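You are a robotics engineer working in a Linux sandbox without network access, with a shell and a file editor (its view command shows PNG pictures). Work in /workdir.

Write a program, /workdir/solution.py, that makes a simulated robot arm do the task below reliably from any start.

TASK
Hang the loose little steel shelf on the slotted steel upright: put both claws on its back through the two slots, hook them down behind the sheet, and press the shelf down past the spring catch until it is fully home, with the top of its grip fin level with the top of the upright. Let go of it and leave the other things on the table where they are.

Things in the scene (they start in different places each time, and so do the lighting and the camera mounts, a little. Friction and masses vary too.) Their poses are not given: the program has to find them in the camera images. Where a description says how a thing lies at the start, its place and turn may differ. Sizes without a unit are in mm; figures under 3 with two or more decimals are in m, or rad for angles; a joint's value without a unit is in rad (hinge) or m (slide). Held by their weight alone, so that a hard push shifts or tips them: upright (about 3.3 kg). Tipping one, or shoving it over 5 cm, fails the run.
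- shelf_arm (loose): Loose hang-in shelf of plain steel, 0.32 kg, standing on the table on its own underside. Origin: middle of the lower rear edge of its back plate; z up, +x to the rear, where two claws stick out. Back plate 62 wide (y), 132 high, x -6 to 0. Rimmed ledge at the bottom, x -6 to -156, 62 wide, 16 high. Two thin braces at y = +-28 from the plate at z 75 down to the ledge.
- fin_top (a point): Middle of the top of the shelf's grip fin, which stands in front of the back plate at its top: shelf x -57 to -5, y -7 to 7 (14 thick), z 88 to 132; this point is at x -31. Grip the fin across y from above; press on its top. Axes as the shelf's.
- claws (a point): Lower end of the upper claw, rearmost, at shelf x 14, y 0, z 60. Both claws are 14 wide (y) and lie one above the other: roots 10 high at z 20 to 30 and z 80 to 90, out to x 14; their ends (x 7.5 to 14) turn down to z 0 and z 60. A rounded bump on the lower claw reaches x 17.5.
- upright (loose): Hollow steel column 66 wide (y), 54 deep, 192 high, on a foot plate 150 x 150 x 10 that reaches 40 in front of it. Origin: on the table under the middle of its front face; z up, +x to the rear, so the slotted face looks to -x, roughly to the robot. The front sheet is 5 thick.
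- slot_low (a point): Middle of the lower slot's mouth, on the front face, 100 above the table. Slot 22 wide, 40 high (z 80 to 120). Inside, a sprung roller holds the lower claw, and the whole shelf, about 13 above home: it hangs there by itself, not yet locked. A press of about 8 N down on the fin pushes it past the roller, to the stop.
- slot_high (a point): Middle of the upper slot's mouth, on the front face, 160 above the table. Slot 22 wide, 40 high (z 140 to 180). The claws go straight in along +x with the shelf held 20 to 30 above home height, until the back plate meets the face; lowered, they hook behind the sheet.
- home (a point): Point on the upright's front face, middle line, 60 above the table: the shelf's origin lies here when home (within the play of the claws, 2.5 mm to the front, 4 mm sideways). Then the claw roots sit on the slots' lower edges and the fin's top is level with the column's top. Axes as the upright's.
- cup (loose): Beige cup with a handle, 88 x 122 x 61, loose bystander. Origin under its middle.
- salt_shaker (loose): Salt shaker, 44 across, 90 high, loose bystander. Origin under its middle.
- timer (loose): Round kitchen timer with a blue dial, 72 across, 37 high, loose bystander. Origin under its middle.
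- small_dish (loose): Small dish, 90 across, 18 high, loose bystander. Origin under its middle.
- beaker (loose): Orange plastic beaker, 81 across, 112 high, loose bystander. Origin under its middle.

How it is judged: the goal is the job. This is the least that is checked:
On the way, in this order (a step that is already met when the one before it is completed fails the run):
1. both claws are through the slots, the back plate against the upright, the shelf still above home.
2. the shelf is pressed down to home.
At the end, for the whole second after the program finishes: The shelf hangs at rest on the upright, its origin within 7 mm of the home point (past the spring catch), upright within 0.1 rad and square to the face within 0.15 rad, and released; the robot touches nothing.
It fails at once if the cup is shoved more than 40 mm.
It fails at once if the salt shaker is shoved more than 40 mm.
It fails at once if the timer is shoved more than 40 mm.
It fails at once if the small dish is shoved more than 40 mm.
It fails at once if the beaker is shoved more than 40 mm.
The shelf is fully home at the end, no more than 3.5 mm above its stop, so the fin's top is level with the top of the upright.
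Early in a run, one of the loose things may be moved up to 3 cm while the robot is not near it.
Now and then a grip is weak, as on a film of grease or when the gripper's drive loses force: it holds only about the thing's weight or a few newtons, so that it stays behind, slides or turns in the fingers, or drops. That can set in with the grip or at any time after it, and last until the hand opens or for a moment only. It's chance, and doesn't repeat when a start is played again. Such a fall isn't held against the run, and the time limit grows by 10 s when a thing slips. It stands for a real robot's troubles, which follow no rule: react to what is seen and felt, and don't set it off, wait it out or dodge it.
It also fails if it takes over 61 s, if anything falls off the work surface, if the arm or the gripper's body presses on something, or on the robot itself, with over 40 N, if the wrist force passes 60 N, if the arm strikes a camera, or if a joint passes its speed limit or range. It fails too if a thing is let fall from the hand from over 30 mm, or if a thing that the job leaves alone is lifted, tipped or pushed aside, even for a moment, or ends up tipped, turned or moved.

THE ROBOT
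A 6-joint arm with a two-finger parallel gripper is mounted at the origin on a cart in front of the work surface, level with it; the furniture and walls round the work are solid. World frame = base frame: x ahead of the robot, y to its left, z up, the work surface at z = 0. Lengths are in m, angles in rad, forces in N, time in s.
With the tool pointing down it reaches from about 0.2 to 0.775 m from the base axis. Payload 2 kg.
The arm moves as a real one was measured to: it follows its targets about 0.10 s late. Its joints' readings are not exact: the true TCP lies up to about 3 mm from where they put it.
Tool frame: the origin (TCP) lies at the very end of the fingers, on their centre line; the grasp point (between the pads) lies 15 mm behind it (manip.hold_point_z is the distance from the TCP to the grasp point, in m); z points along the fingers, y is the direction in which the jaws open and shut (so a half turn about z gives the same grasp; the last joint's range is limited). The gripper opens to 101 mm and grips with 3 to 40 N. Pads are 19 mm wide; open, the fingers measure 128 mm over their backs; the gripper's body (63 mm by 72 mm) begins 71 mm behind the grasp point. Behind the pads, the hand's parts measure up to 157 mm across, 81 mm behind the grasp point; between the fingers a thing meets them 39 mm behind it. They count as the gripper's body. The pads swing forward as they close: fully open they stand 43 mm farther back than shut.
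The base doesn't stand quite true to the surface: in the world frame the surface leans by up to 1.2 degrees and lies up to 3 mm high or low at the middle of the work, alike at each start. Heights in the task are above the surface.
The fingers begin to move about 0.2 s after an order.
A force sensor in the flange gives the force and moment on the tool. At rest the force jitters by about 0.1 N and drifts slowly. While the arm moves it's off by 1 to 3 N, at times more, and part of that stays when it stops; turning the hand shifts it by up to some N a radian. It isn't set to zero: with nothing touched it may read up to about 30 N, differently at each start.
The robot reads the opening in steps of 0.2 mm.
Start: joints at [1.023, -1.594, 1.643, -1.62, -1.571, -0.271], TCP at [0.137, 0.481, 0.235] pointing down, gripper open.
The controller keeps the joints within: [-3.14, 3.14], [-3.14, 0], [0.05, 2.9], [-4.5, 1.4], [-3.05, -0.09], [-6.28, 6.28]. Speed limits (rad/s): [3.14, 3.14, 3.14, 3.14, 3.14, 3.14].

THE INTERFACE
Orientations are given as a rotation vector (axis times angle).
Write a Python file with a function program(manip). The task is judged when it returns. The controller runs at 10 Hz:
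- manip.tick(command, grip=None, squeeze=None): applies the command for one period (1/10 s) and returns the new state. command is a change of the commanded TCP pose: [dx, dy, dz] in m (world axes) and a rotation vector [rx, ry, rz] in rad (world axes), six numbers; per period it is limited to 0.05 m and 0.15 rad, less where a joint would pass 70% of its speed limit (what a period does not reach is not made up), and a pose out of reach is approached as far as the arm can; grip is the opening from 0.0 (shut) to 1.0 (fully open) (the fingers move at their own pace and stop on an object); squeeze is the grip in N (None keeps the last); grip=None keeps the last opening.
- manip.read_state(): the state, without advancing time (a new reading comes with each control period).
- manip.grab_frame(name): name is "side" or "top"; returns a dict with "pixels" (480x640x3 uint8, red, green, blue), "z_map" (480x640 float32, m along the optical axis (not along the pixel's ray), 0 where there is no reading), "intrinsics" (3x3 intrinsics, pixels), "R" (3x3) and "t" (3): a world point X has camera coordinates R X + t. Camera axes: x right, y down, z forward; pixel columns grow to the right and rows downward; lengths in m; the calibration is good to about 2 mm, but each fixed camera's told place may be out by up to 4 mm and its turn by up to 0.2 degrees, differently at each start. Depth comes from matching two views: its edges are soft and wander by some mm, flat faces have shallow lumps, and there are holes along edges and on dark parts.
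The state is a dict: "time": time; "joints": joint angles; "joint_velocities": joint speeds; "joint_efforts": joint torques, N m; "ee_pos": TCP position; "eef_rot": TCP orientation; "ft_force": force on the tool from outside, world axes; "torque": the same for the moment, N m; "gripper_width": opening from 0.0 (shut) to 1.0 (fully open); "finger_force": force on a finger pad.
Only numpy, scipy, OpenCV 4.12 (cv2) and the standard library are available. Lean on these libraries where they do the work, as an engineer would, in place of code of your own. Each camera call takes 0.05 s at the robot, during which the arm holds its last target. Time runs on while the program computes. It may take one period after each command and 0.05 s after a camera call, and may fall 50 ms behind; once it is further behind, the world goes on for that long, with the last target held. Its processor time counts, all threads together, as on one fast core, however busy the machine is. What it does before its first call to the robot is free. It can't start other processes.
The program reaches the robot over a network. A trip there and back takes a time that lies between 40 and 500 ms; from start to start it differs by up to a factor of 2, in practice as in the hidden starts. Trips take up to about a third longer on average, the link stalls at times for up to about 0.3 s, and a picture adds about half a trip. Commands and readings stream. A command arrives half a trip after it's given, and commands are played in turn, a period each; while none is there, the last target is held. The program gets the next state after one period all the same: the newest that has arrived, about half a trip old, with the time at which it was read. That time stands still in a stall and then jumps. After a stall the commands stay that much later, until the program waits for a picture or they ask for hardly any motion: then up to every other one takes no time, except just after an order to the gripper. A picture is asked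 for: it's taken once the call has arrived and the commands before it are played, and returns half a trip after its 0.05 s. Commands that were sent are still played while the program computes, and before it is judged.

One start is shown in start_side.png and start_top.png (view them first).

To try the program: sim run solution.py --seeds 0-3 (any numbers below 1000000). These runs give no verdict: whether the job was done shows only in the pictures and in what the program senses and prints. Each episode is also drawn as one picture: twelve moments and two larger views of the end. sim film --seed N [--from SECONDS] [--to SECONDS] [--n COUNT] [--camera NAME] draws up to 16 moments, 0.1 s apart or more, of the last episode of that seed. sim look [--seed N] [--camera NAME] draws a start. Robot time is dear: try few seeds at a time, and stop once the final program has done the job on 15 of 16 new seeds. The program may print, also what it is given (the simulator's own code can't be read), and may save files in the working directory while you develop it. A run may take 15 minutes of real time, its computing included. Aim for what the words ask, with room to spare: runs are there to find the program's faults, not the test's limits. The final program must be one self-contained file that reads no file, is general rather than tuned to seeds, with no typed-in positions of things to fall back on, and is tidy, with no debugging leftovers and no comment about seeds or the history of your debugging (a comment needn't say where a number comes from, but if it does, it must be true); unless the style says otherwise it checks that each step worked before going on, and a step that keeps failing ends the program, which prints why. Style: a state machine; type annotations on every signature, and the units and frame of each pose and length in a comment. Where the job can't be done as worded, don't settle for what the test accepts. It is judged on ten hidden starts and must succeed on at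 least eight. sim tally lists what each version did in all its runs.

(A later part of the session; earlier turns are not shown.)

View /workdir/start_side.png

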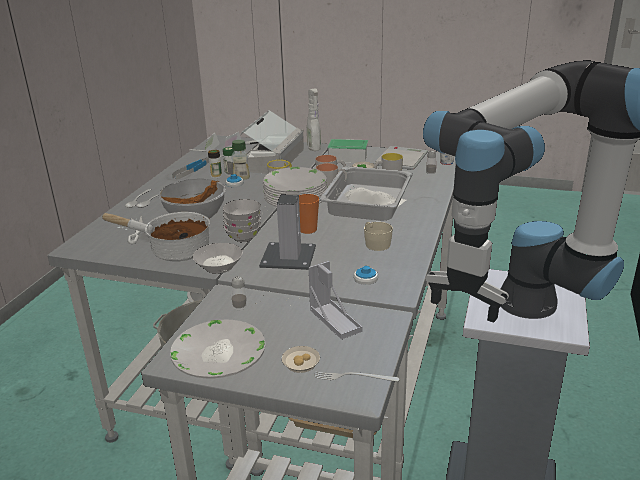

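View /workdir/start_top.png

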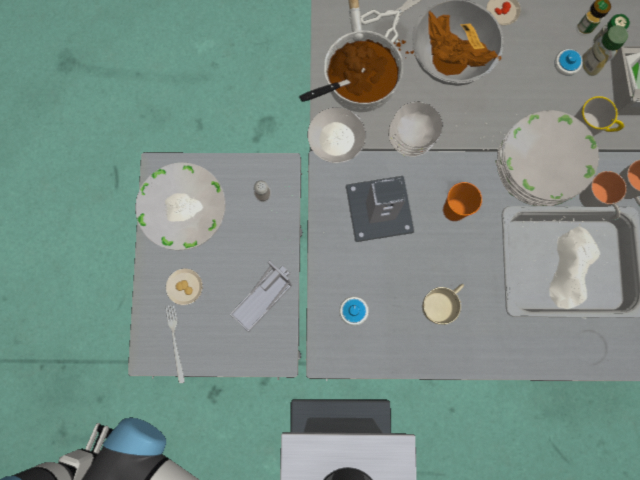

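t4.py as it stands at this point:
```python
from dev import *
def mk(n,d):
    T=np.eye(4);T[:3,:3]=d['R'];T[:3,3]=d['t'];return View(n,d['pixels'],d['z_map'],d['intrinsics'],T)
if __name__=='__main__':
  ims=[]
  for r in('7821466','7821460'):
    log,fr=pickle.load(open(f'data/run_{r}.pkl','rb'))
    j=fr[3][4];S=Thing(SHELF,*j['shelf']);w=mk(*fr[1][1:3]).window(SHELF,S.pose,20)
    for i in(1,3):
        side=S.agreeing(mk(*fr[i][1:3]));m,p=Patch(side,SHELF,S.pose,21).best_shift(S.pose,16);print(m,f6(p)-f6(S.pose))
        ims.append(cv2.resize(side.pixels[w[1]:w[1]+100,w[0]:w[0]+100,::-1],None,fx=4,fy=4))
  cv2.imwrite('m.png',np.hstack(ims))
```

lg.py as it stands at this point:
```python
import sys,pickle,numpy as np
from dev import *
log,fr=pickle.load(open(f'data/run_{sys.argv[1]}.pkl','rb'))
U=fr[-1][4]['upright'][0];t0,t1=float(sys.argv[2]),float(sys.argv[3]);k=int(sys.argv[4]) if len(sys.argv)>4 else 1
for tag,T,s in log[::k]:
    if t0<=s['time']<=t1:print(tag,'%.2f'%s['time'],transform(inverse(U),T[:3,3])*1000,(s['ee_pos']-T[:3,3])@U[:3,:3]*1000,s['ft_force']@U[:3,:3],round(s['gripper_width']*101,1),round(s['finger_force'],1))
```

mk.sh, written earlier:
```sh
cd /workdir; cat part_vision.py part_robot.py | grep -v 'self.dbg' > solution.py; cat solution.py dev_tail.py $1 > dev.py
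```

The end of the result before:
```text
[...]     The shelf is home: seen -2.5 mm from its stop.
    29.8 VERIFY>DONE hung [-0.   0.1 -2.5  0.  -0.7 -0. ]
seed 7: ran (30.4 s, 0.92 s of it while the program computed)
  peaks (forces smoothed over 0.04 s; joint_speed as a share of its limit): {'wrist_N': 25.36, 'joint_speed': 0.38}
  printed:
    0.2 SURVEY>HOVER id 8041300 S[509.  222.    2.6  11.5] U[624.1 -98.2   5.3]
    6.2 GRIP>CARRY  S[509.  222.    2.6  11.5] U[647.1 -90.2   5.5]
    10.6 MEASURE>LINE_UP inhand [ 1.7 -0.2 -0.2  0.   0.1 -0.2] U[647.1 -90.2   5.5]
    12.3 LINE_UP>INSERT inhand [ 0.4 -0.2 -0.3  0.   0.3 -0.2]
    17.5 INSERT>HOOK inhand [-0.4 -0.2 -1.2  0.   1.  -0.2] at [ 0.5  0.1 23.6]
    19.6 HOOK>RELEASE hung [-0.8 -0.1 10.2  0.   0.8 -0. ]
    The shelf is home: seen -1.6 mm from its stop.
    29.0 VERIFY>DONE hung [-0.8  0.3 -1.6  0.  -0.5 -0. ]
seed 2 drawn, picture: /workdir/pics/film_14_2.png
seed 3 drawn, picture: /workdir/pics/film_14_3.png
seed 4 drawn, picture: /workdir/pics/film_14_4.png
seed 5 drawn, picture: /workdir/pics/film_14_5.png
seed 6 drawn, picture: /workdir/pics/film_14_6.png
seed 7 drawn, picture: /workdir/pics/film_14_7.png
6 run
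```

```bash
cd /workdir; cat > h_weak.py <<'E'
def HOOKS(job):
    import os
    try: k=next(i for i in range(99) if not os.path.exists(f'/workdir/data/lock{i}') and not os.mkdir(f'/workdir/data/lock{i}'))
    except FileExistsError: k=next(i for i in range(99) if not os.path.exists(f'/workdir/data/lock{i}') and not os.mkdir(f'/workdir/data/lock{i}'))
    cases=CASES
    tag,n,dur=cases[k%len(cases)];print('INJECT',tag,n,dur)
    spy=job.robot.manip;tick=spy.tick;c=[0,0]
    def t(cmd,grip=None,squeeze=None):
        if spy.tag==tag or c[0]:c[0]+=1
        if n<c[0]<=n+abs(dur) and not c[1]:
            if grip:c[1]=1
            elif dur>0:squeeze=3.
            else:
                return tick(cmd,grip=(.16 if c[0]<n-dur else 0.),squeeze=3.)
        return tick(cmd,grip=grip,squeeze=squeeze)
    spy.tick=t
    hook=job.steps[State.HOOK]
    def probe():
        r=job.robot;y=job.upright.pose[:3,1];T=r.target;o=[]
        if not c[0] or c[1]:
            r.shift(-job.upright.pose[:3,0]*.001,.02);T1=r.target
            for sg in(1,-1):
                r.settle();r.feel(sg*y,.009,.006,2.5,r.force());r.settle();o.append((r.tcp[:3,3]-T[:3,3])@y*1000);r.move(T1,.03)
            r.move(T,.02);print('SIDES',np.array(o))
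        return hook()
    job.steps[State.HOOK]=probe
CASES=[('CARRY',18,999),('MEASURE',3,999),('INSERT',8,999),('CARRY',20,-6)]
E
sh mk.sh h_weak.py; sim run dev.py --seeds 8-11
```

View /workdir/pics/film_14_6.png

```text
seed 8: ran (15.95 s, 1.24 s of it while the program computed)
  peaks (forces smoothed over 0.04 s; joint_speed as a share of its limit): {'wrist_N': 3.91, 'joint_speed': 0.41}
  printed:
    INJECT CARRY 20 -6
    0.2 s: the shelf is not found standing
    0.8 SURVEY>HOVER id 8108516 S[536.2 280.3   2.6  26.9] U[ 585.  -165.5  -11.8]
    7.7 GRIP>CARRY  S[553.2 284.7   2.6  26.5] U[ 585.  -165.5  -11.8]
    10.6 s: the shelf slipped out of the fingers
    13.6 s: the shelf is not found standing
    13.6 SURVEY>SURVEY  S[553.2 284.7   2.6  26.5] U[ 585.  -165.5  -11.8]
    14.0 s: the shelf is not found standing
    14.0 SURVEY>SURVEY  S[553.2 284.7   2.6  26.5] U[ 585.  -165.5  -11.8]
    GIVEUP the shelf is not found standing
seed 9: ran (53.52 s, 1.48 s of it while the program computed)
  peaks (forces smoothed over 0.04 s; joint_speed as a share of its limit): {'wrist_N': 26.93, 'joint_speed': 0.41}
  printed:
    INJECT CARRY 18 999
    0.2 SURVEY>HOVER id 8106356 S[456.1 194.1   3.3  11.1] U[619.9 -35.4   7.9]
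    7.0 GRIP>CARRY  S[442.7 214.5   3.7  11.5] U[619.9 -35.4   7.9]
    11.4 MEASURE>LINE_UP inhand [ 41.    0.5  16.2   0.  -20.9  -0.1] U[619.9 -35.4   7.9]
    11.4 s: the shelf has slid too far in the fingers
    11.4 LINE_UP>SET_DOWN inhand [ 41.    0.5  16.2   0.  -20.9  -0.1]
    16.1 SET_DOWN>RETREAT 
    19.8 SURVEY>HOVER id 8106356 S[538.3  78.9   0.7   7.3] U[620.  -35.4   7.9]
    25.5 GRIP>CARRY  S[538.3  78.9   0.7   7.3] U[620.  -35.4   7.9]
    29.5 MEASURE>LINE_UP inhand [-0.1  0.5  0.2 -0.   0.1 -0. ] U[620.  -35.4   7.9]
    31.0 LINE_UP>INSERT inhand [-0.6  0.5 -1.7 -0.   0.3 -0. ]
    35.7 INSERT>HOOK inhand [-1.2  0.5 -2.1  0.   0.7 -0. ] at [ 0.7  0.1 24.1]
    SIDES [ 4.7 -4.6]
    42.7 HOOK>RELEASE hung [-1.7 -0.   9.4  0.   1.2 -0. ]
    The shelf is home: seen -2.1 mm from its stop.
    52.0 VERIFY>DONE hung [-0.6 -0.2 -2.1  0.  -0.5 -0.1]
seed 10: ran (31.59 s, 1.32 s of it while the program computed)
  peaks (forces smoothed over 0.04 s; joint_speed as a share of its limit): {'wrist_N': 30.98, 'joint_speed': 0.42}
  printed:
    INJECT INSERT 8 999
    0.2 s: the shelf is not found standing
    0.8 SURVEY>HOVER id 8108798 S[ 340.7 -405.    -9.9  -93. ] U[639.8 -37.1 -10.1]
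    7.9 GRIP>CARRY  S[ 340.7 -405.    -9.9  -93. ] U[625.7 -27.  -10.1]
    12.8 MEASURE>LINE_UP inhand [ 4.   2.1  0.5 -0.  -0.1  0. ] U[625.7 -27.  -10.1]
    14.4 LINE_UP>INSERT inhand [ 2.1  2.1  0.3 -0.  -0.   0. ]
    19.2 INSERT>HOOK inhand [ 0.6  2.1 -3.6 -0.   0.5  0. ] at [ 0.2  0.1 20.6]
    20.9 HOOK>RELEASE hung [-1.7  0.  10.2 -0.   1.4  0. ]
    The shelf is home: seen -1.7 mm from its stop.
    30.1 VERIFY>DONE hung [-0.5 -0.5 -1.7  0.  -0.4 -0.1]
seed 11: ran (51.95 s, 1.63 s of it while the program computed)
  peaks (forces smoothed over 0.04 s; joint_speed as a share of its limit): {'wrist_N': 33.76, 'joint_speed': 0.38}
  printed:
    INJECT MEASURE 3 999
    0.2 SURVEY>HOVER id 8107244 S[450.9 301.5   5.3  19.9] U[ 581.7 -106.    -2.1]
    6.7 GRIP>CARRY  S[456.5 280.9   4.9  20.6] U[ 581.7 -106.    -2.1]
    11.4 MEASURE>LINE_UP inhand [ 28.9  -0.7   7.7   0.  -14.4  -0.2] U[ 581.7 -106.    -2.1]
    11.4 s: the shelf has slid too far in the fingers
    11.4 LINE_UP>SET_DOWN inhand [ 28.9  -0.7   7.7   0.  -14.4  -0.2]
    16.4 SET_DOWN>RETREAT 
    19.5 SURVEY>HOVER id 8107244 S[ 403.8 -167.9   -3.1   -2.5] U[ 581.8 -105.9   -2.3]
    24.7 GRIP>CARRY  S[ 403.8 -167.9   -3.1   -2.5] U[ 581.8 -105.9   -2.3]
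    28.6 MEASURE>LINE_UP inhand [ 0.4 -0.5 -2.9 -0.   0.  -0.1] U[ 581.8 -105.9   -2.3]
    30.2 LINE_UP>INSERT inhand [-1.1 -0.5 -0.6 -0.   0.1 -0.1]
    34.7 INSERT>HOOK inhand [-1.8 -0.5 -1.6  0.   0.6 -0.1] at [ 0.8  0.1 23.5]
    SIDES [ 5.1 -4.1]
    40.9 HOOK>RELEASE hung [ 0.1 -0.1 10.8 -0.   0.6 -0. ]
    The shelf is home: seen -1.5 mm from its stop.
    50.5 VERIFY>DONE hung [-0.7 -0.  -1.5 -0.  -0.5  0. ]
seed 8 drawn, picture: /workdir/pics/film_18_8.png
seed 9 drawn, picture: /workdir/pics/film_18_9.png
seed 10 drawn, picture: /workdir/pics/film_18_10.png
seed 11 drawn, picture: /workdir/pics/film_18_11.png
4 run
```

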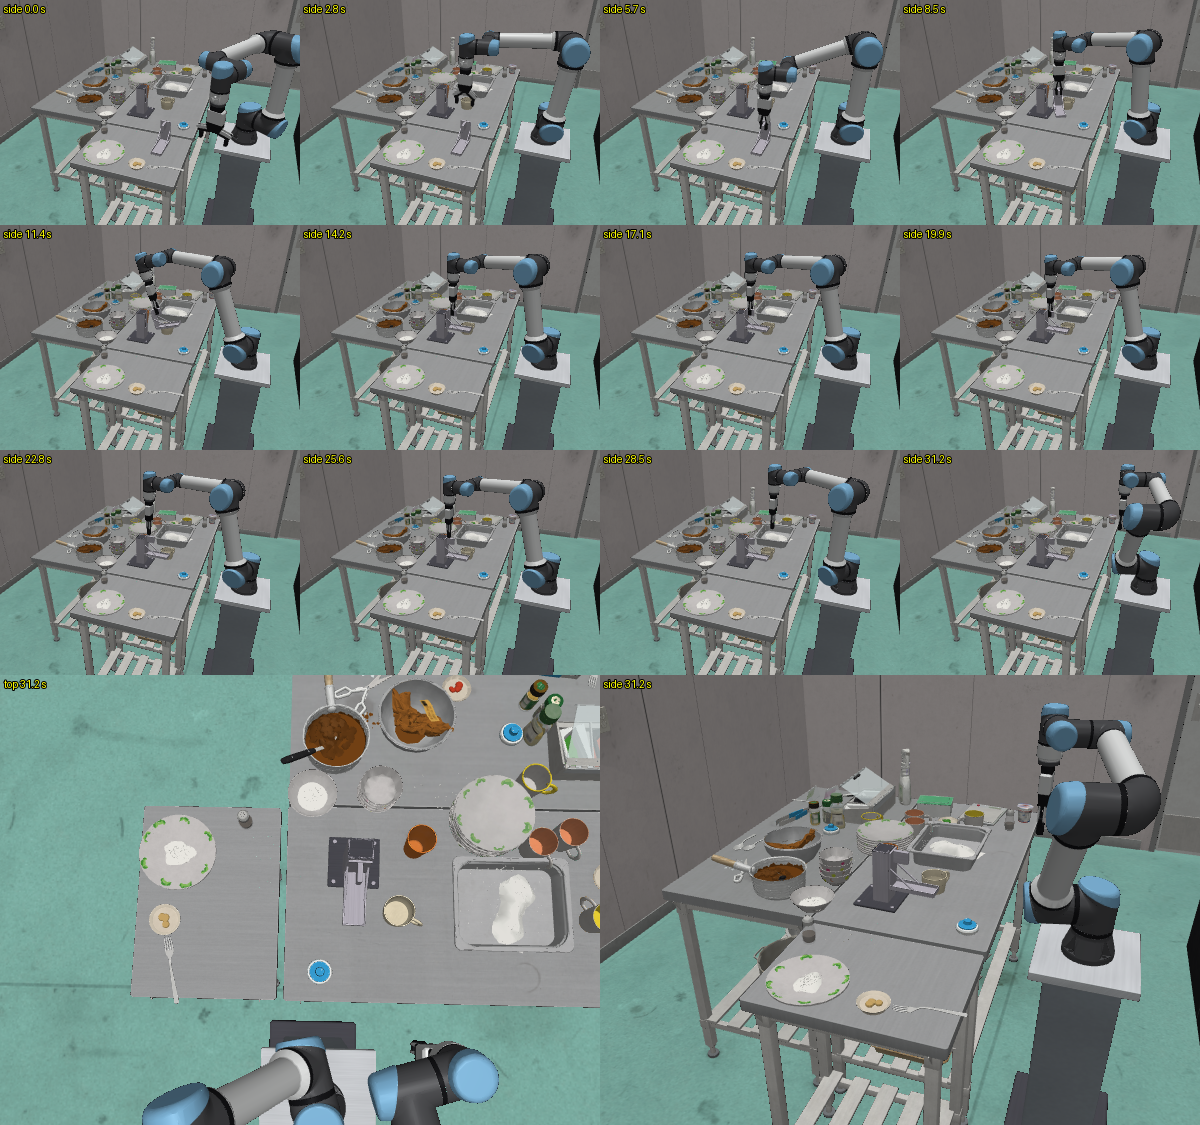

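View /workdir/pics/film_18_8.png

```bash
cd /workdir; cat > t5.py <<'E'
from t4 import *
import glob
np.set_printoptions(precision=2)
ims=[]
for f in sorted(glob.glob('data/run_*')):
    log,fr=pickle.load(open(f,'rb'))
    for tag,n,d,s,j in fr:
        if tag=='SURVEY' and n=='top':
            top=mk(n,d);table,k=fit_table(top);top.depth=top.depth*k
            pts=transform(inverse(table),top.cloud())
            S=find_shelf(top,table,pts)
            B=blobs(pts,.095,.155)
            print(f,round(s['time'],1),None if S is None else round(Patch(top,SHELF,S,8).best_shift(S,1)[0],2),[(tuple(int(x) for x in b.mean(0)*1000),len(b)) for b in B])
            if S is None:
                c=cv2.applyColorMap(np.clip(np.nan_to_num(pts[...,2],nan=-1)/.16*255,0,255).astype(np.uint8),cv2.COLORMAP_TURBO);c[top.depth==0]=0
                ims.append(cv2.resize(np.hstack([top.pixels[160:380,180:560,::-1],c[160:380,180:560]]),None,fx=2,fy=2))
cv2.imwrite('m.png',np.vstack(ims[:4]))
E
OMP_NUM_THREADS=1 python3 t5.py
```

View /workdir/m.png

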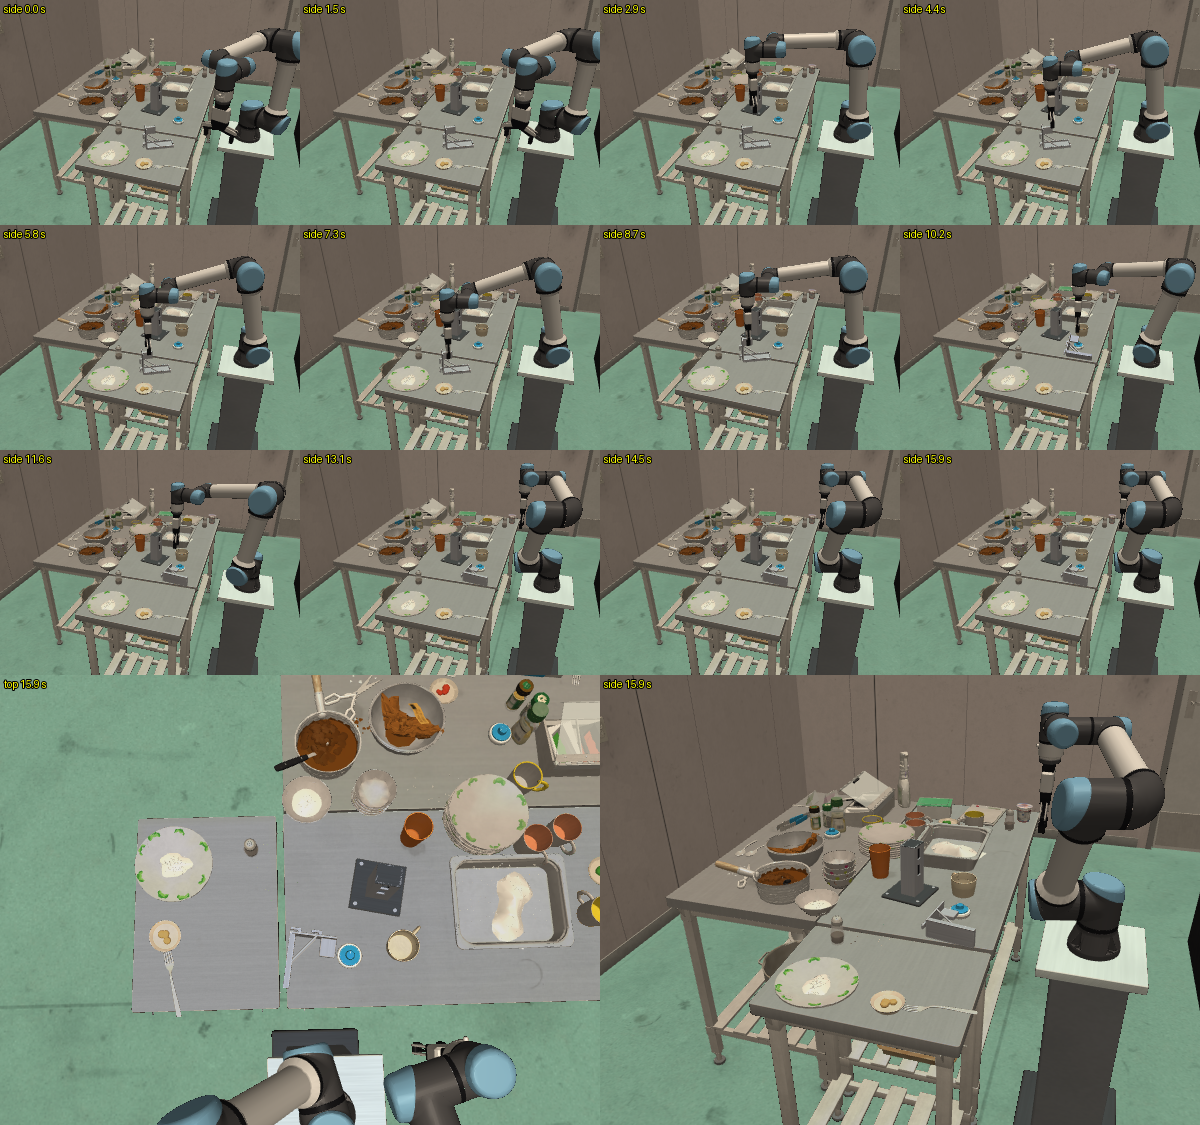

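```text
data/run_7821460.pkl 0.1 0.62 [((348, -289, 113), 162), ((51, 2, 103), 42)]
data/run_7821466.pkl 0.1 0.56 [((557, -158, 110), 157)]
data/run_7821466.pkl 9.5 0.59 [((571, -157, 109), 178)]
data/run_8000889.pkl 0.1 0.57 [((459, -149, 107), 126)]
data/run_8001397.pkl 0.1 0.58 [((476, -234, 113), 195), ((57, 2, 105), 69)]
data/run_8002281.pkl 0.1 0.61 [((553, -221, 109), 173)]
data/run_8002551.pkl 0.1 0.65 [((486, -238, 110), 200)]
data/run_8041016.pkl 0.1 0.54 [((431, 201, 109), 98), ((56, 16, 103), 41)]
data/run_8041300.pkl 0.1 0.52 [((492, 220, 110), 115)]
data/run_8106356.pkl 0.1 0.52 [((434, 189, 109), 118)]
data/run_8106356.pkl 19.6 0.5 [((528, 80, 108), 107)]
data/run_8107244.pkl 0.1 0.61 [((434, 296, 112), 117)]
data/run_8107244.pkl 19.4 0.54 [((381, -167, 109), 148)]
data/run_8108516.pkl 0.1 None [((528, 279, 113), 103)]
data/run_8108516.pkl 0.7 0.55 [((526, 271, 110), 186)]
data/run_8108516.pkl 13.4 None []
data/run_8108516.pkl 13.9 None []
data/run_8108516.pkl 14.3 None []
data/run_8108798.pkl 0.1 None [((341, -396, 110), 189)]
data/run_8108798.pkl 0.6 0.68 [((338, -393, 109), 174), ((58, 1, 99), 34)]
```

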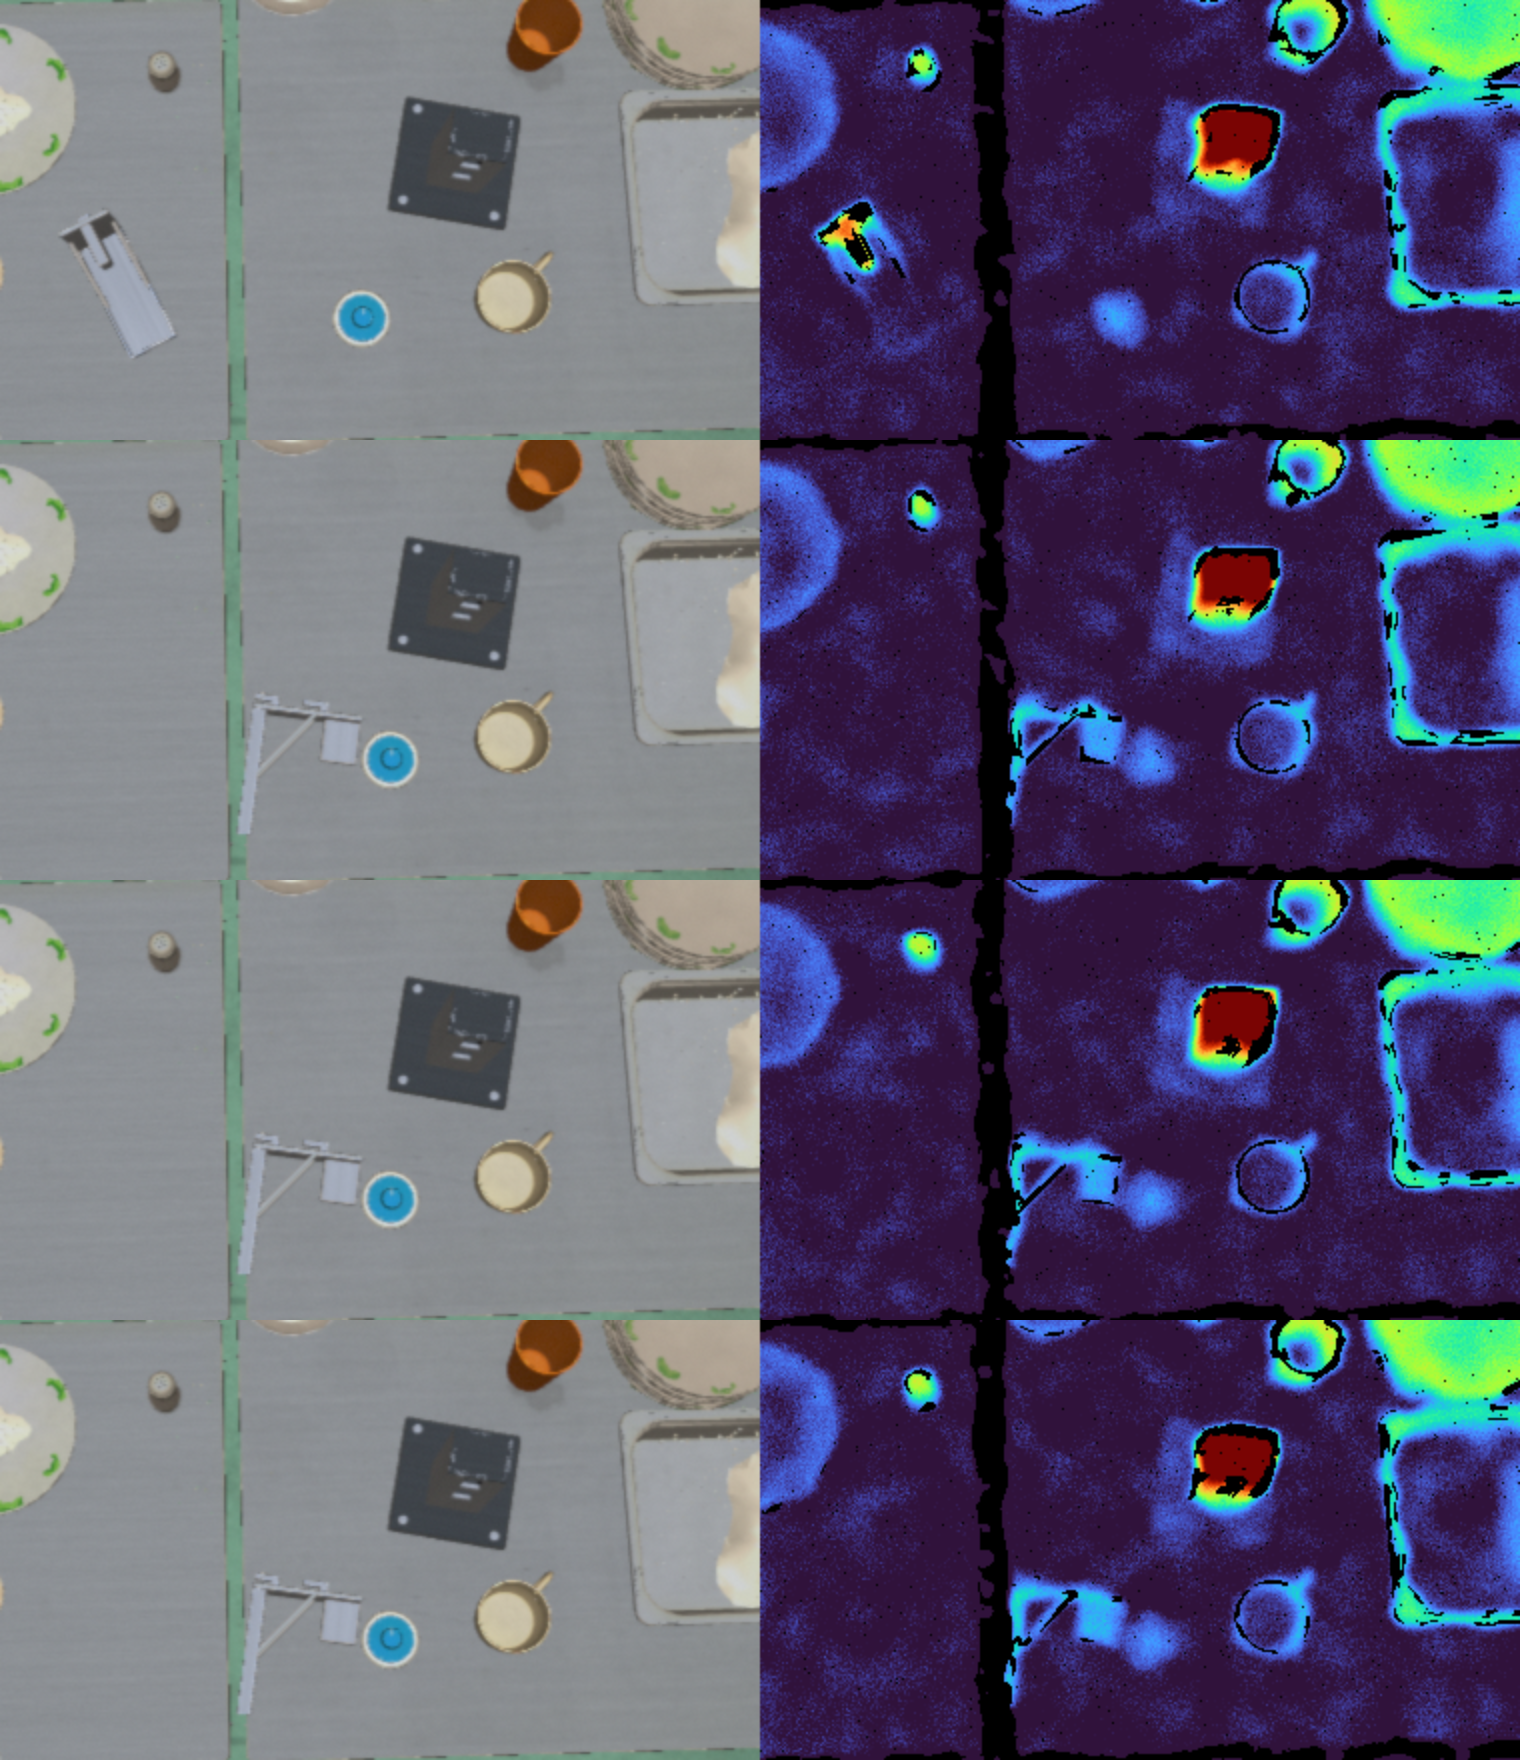

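```bash
cd /workdir; sim film --seed 8 --from 9.7 --to 10.8 --n 12 --camera side; f=$(ls -t pics/part* | head -1); python3 -c "
import cv2,numpy as np
im=cv2.imread('$f');x,y=125,70
cv2.imwrite('m.png',np.vstack([np.hstack([cv2.resize(im[r*225+y:r*225+y+90,c*300+x:c*300+x+90],None,fx=4,fy=4,interpolation=cv2.INTER_CUBIC) for c in range(4)]) for r in range(3)]))"; python3 lg.py 8108516 9 11; sim tally
```

View /workdir/m.png

```text
picture: /workdir/pics/part_4_8.png
CARRY 9.05 [-221.3  394.3  181. ] [28.6 11.3 -0.2] [-2.8  4.9  1.2] 13.1 35.1
CARRY 9.15 [-238.4  381.8  181. ] [26.1 16.4 -0.1] [-3.2  4.3  1.4] 13.1 35.1
CARRY 9.25 [-251.5  365.1  181. ] [21.2 22.2 -0. ] [-5.8  6.8  0.2] 13.1 35.1
CARRY 9.35 [-259.5  345.5  181. ] [14.3 27.   0. ] [-3.8  5.9  1. ] 13.1 35.1
CARRY 9.45 [-262.3  324.4  181. ] [ 6.9 29.9  0. ] [-5.3  4.5 -0.6] 13.1 35.1
CARRY 9.55 [-261.2  303.   181. ] [ 0.6 31.   0. ] [-6.3  5.5  0.6] 13.1 35.1
CARRY 9.65 [-257.4  282.1  181. ] [-4.1 31.1 -0. ] [-3.8  1.8  1.3] 13.1 35.1
CARRY 9.75 [-251.5  261.6  181. ] [-8.  33.1 -0. ] [-2.6  5.3  4.9] 15.2 0.0
CARRY 9.85 [-244.1  241.6  181. ] [-10.8  32.9  -0.1] [-3.6  5.3  0.6] 13.9 4.7
CARRY 9.95 [-235.6  222.   181. ] [-12.9  32.4  -0.1] [-3.1  6.   5. ] 15.5 0.0
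CARRY 10.05 [-226.2  202.6  181. ] [-14.5  32.    0.1] [-3.4  6.4  3.1] 16.1 0.0
CARRY 10.15 [-216.3  184.   181. ] [-15.6  31.    0. ] [-3.8  6.   3.6] 16.1 0.0
CARRY 10.25 [-205.6  165.4  181. ] [-16.7  30.6   0. ] [-2.1  7.   5. ] 16.1 0.0
CARRY 10.35 [-194.5  147.1  181. ] [-17.6  30.3   0. ] [-3.   6.8  3.2] 16.1 0.0
CARRY 10.45 [-183.1  129.2  181. ] [-18.2  29.7   0.1] [-3.7  6.   3.4] 14.1 0.0
CARRY 10.55 [-171.1  111.2  181. ] [-19.1  29.6   0.1] [-4.3  6.8  2.7] 1.6 0.0
RETREAT 10.65 [-171.1  111.2  181. ] [-7.4 11.6  0.1] [-3.7  6.7  4.4] 0.0 0.0
RETREAT 10.75 [-171.1  111.2  181. ] [-1.   1.4 -0.1] [-2.5  6.1  3.3] -0.0 0.0
RETREAT 10.85 [-171.1  111.2  181. ] [-0.1  0.  -0.1] [-3.6  6.5  3.5] 2.1 0.0
RETREAT 10.95 [-171.1  111.2  181. ] [-0. -0. -0.] [-3.4  6.5  3.6] 14.6 0.0
version 1, cap.py: 4 runs, on seeds 0-3; peak wrist force 0 N, highest fall 0 mm, largest shift of a thing to be left alone 0 mm
version 2, exp.py: 2 runs, on seeds 0-1; peak wrist force 63 N, highest fall 0 mm, largest shift of a thing to be left alone 0 mm
version 3, dev.py: 2 runs, on seeds 0-1; peak wrist force 33 N, highest fall 2 mm, largest shift of a thing to be left alone 0 mm
version 4, dev.py: 6 runs, on seeds 2-7; peak wrist force 36 N, highest fall 2 mm, largest shift of a thing to be left alone 0 mm
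version 5, dev.py: 4 runs, on seeds 8-11; peak wrist force 34 N, highest fall 58 mm, largest shift of a thing to be left alone 35 mm
The program as it stands hasn't run.
```

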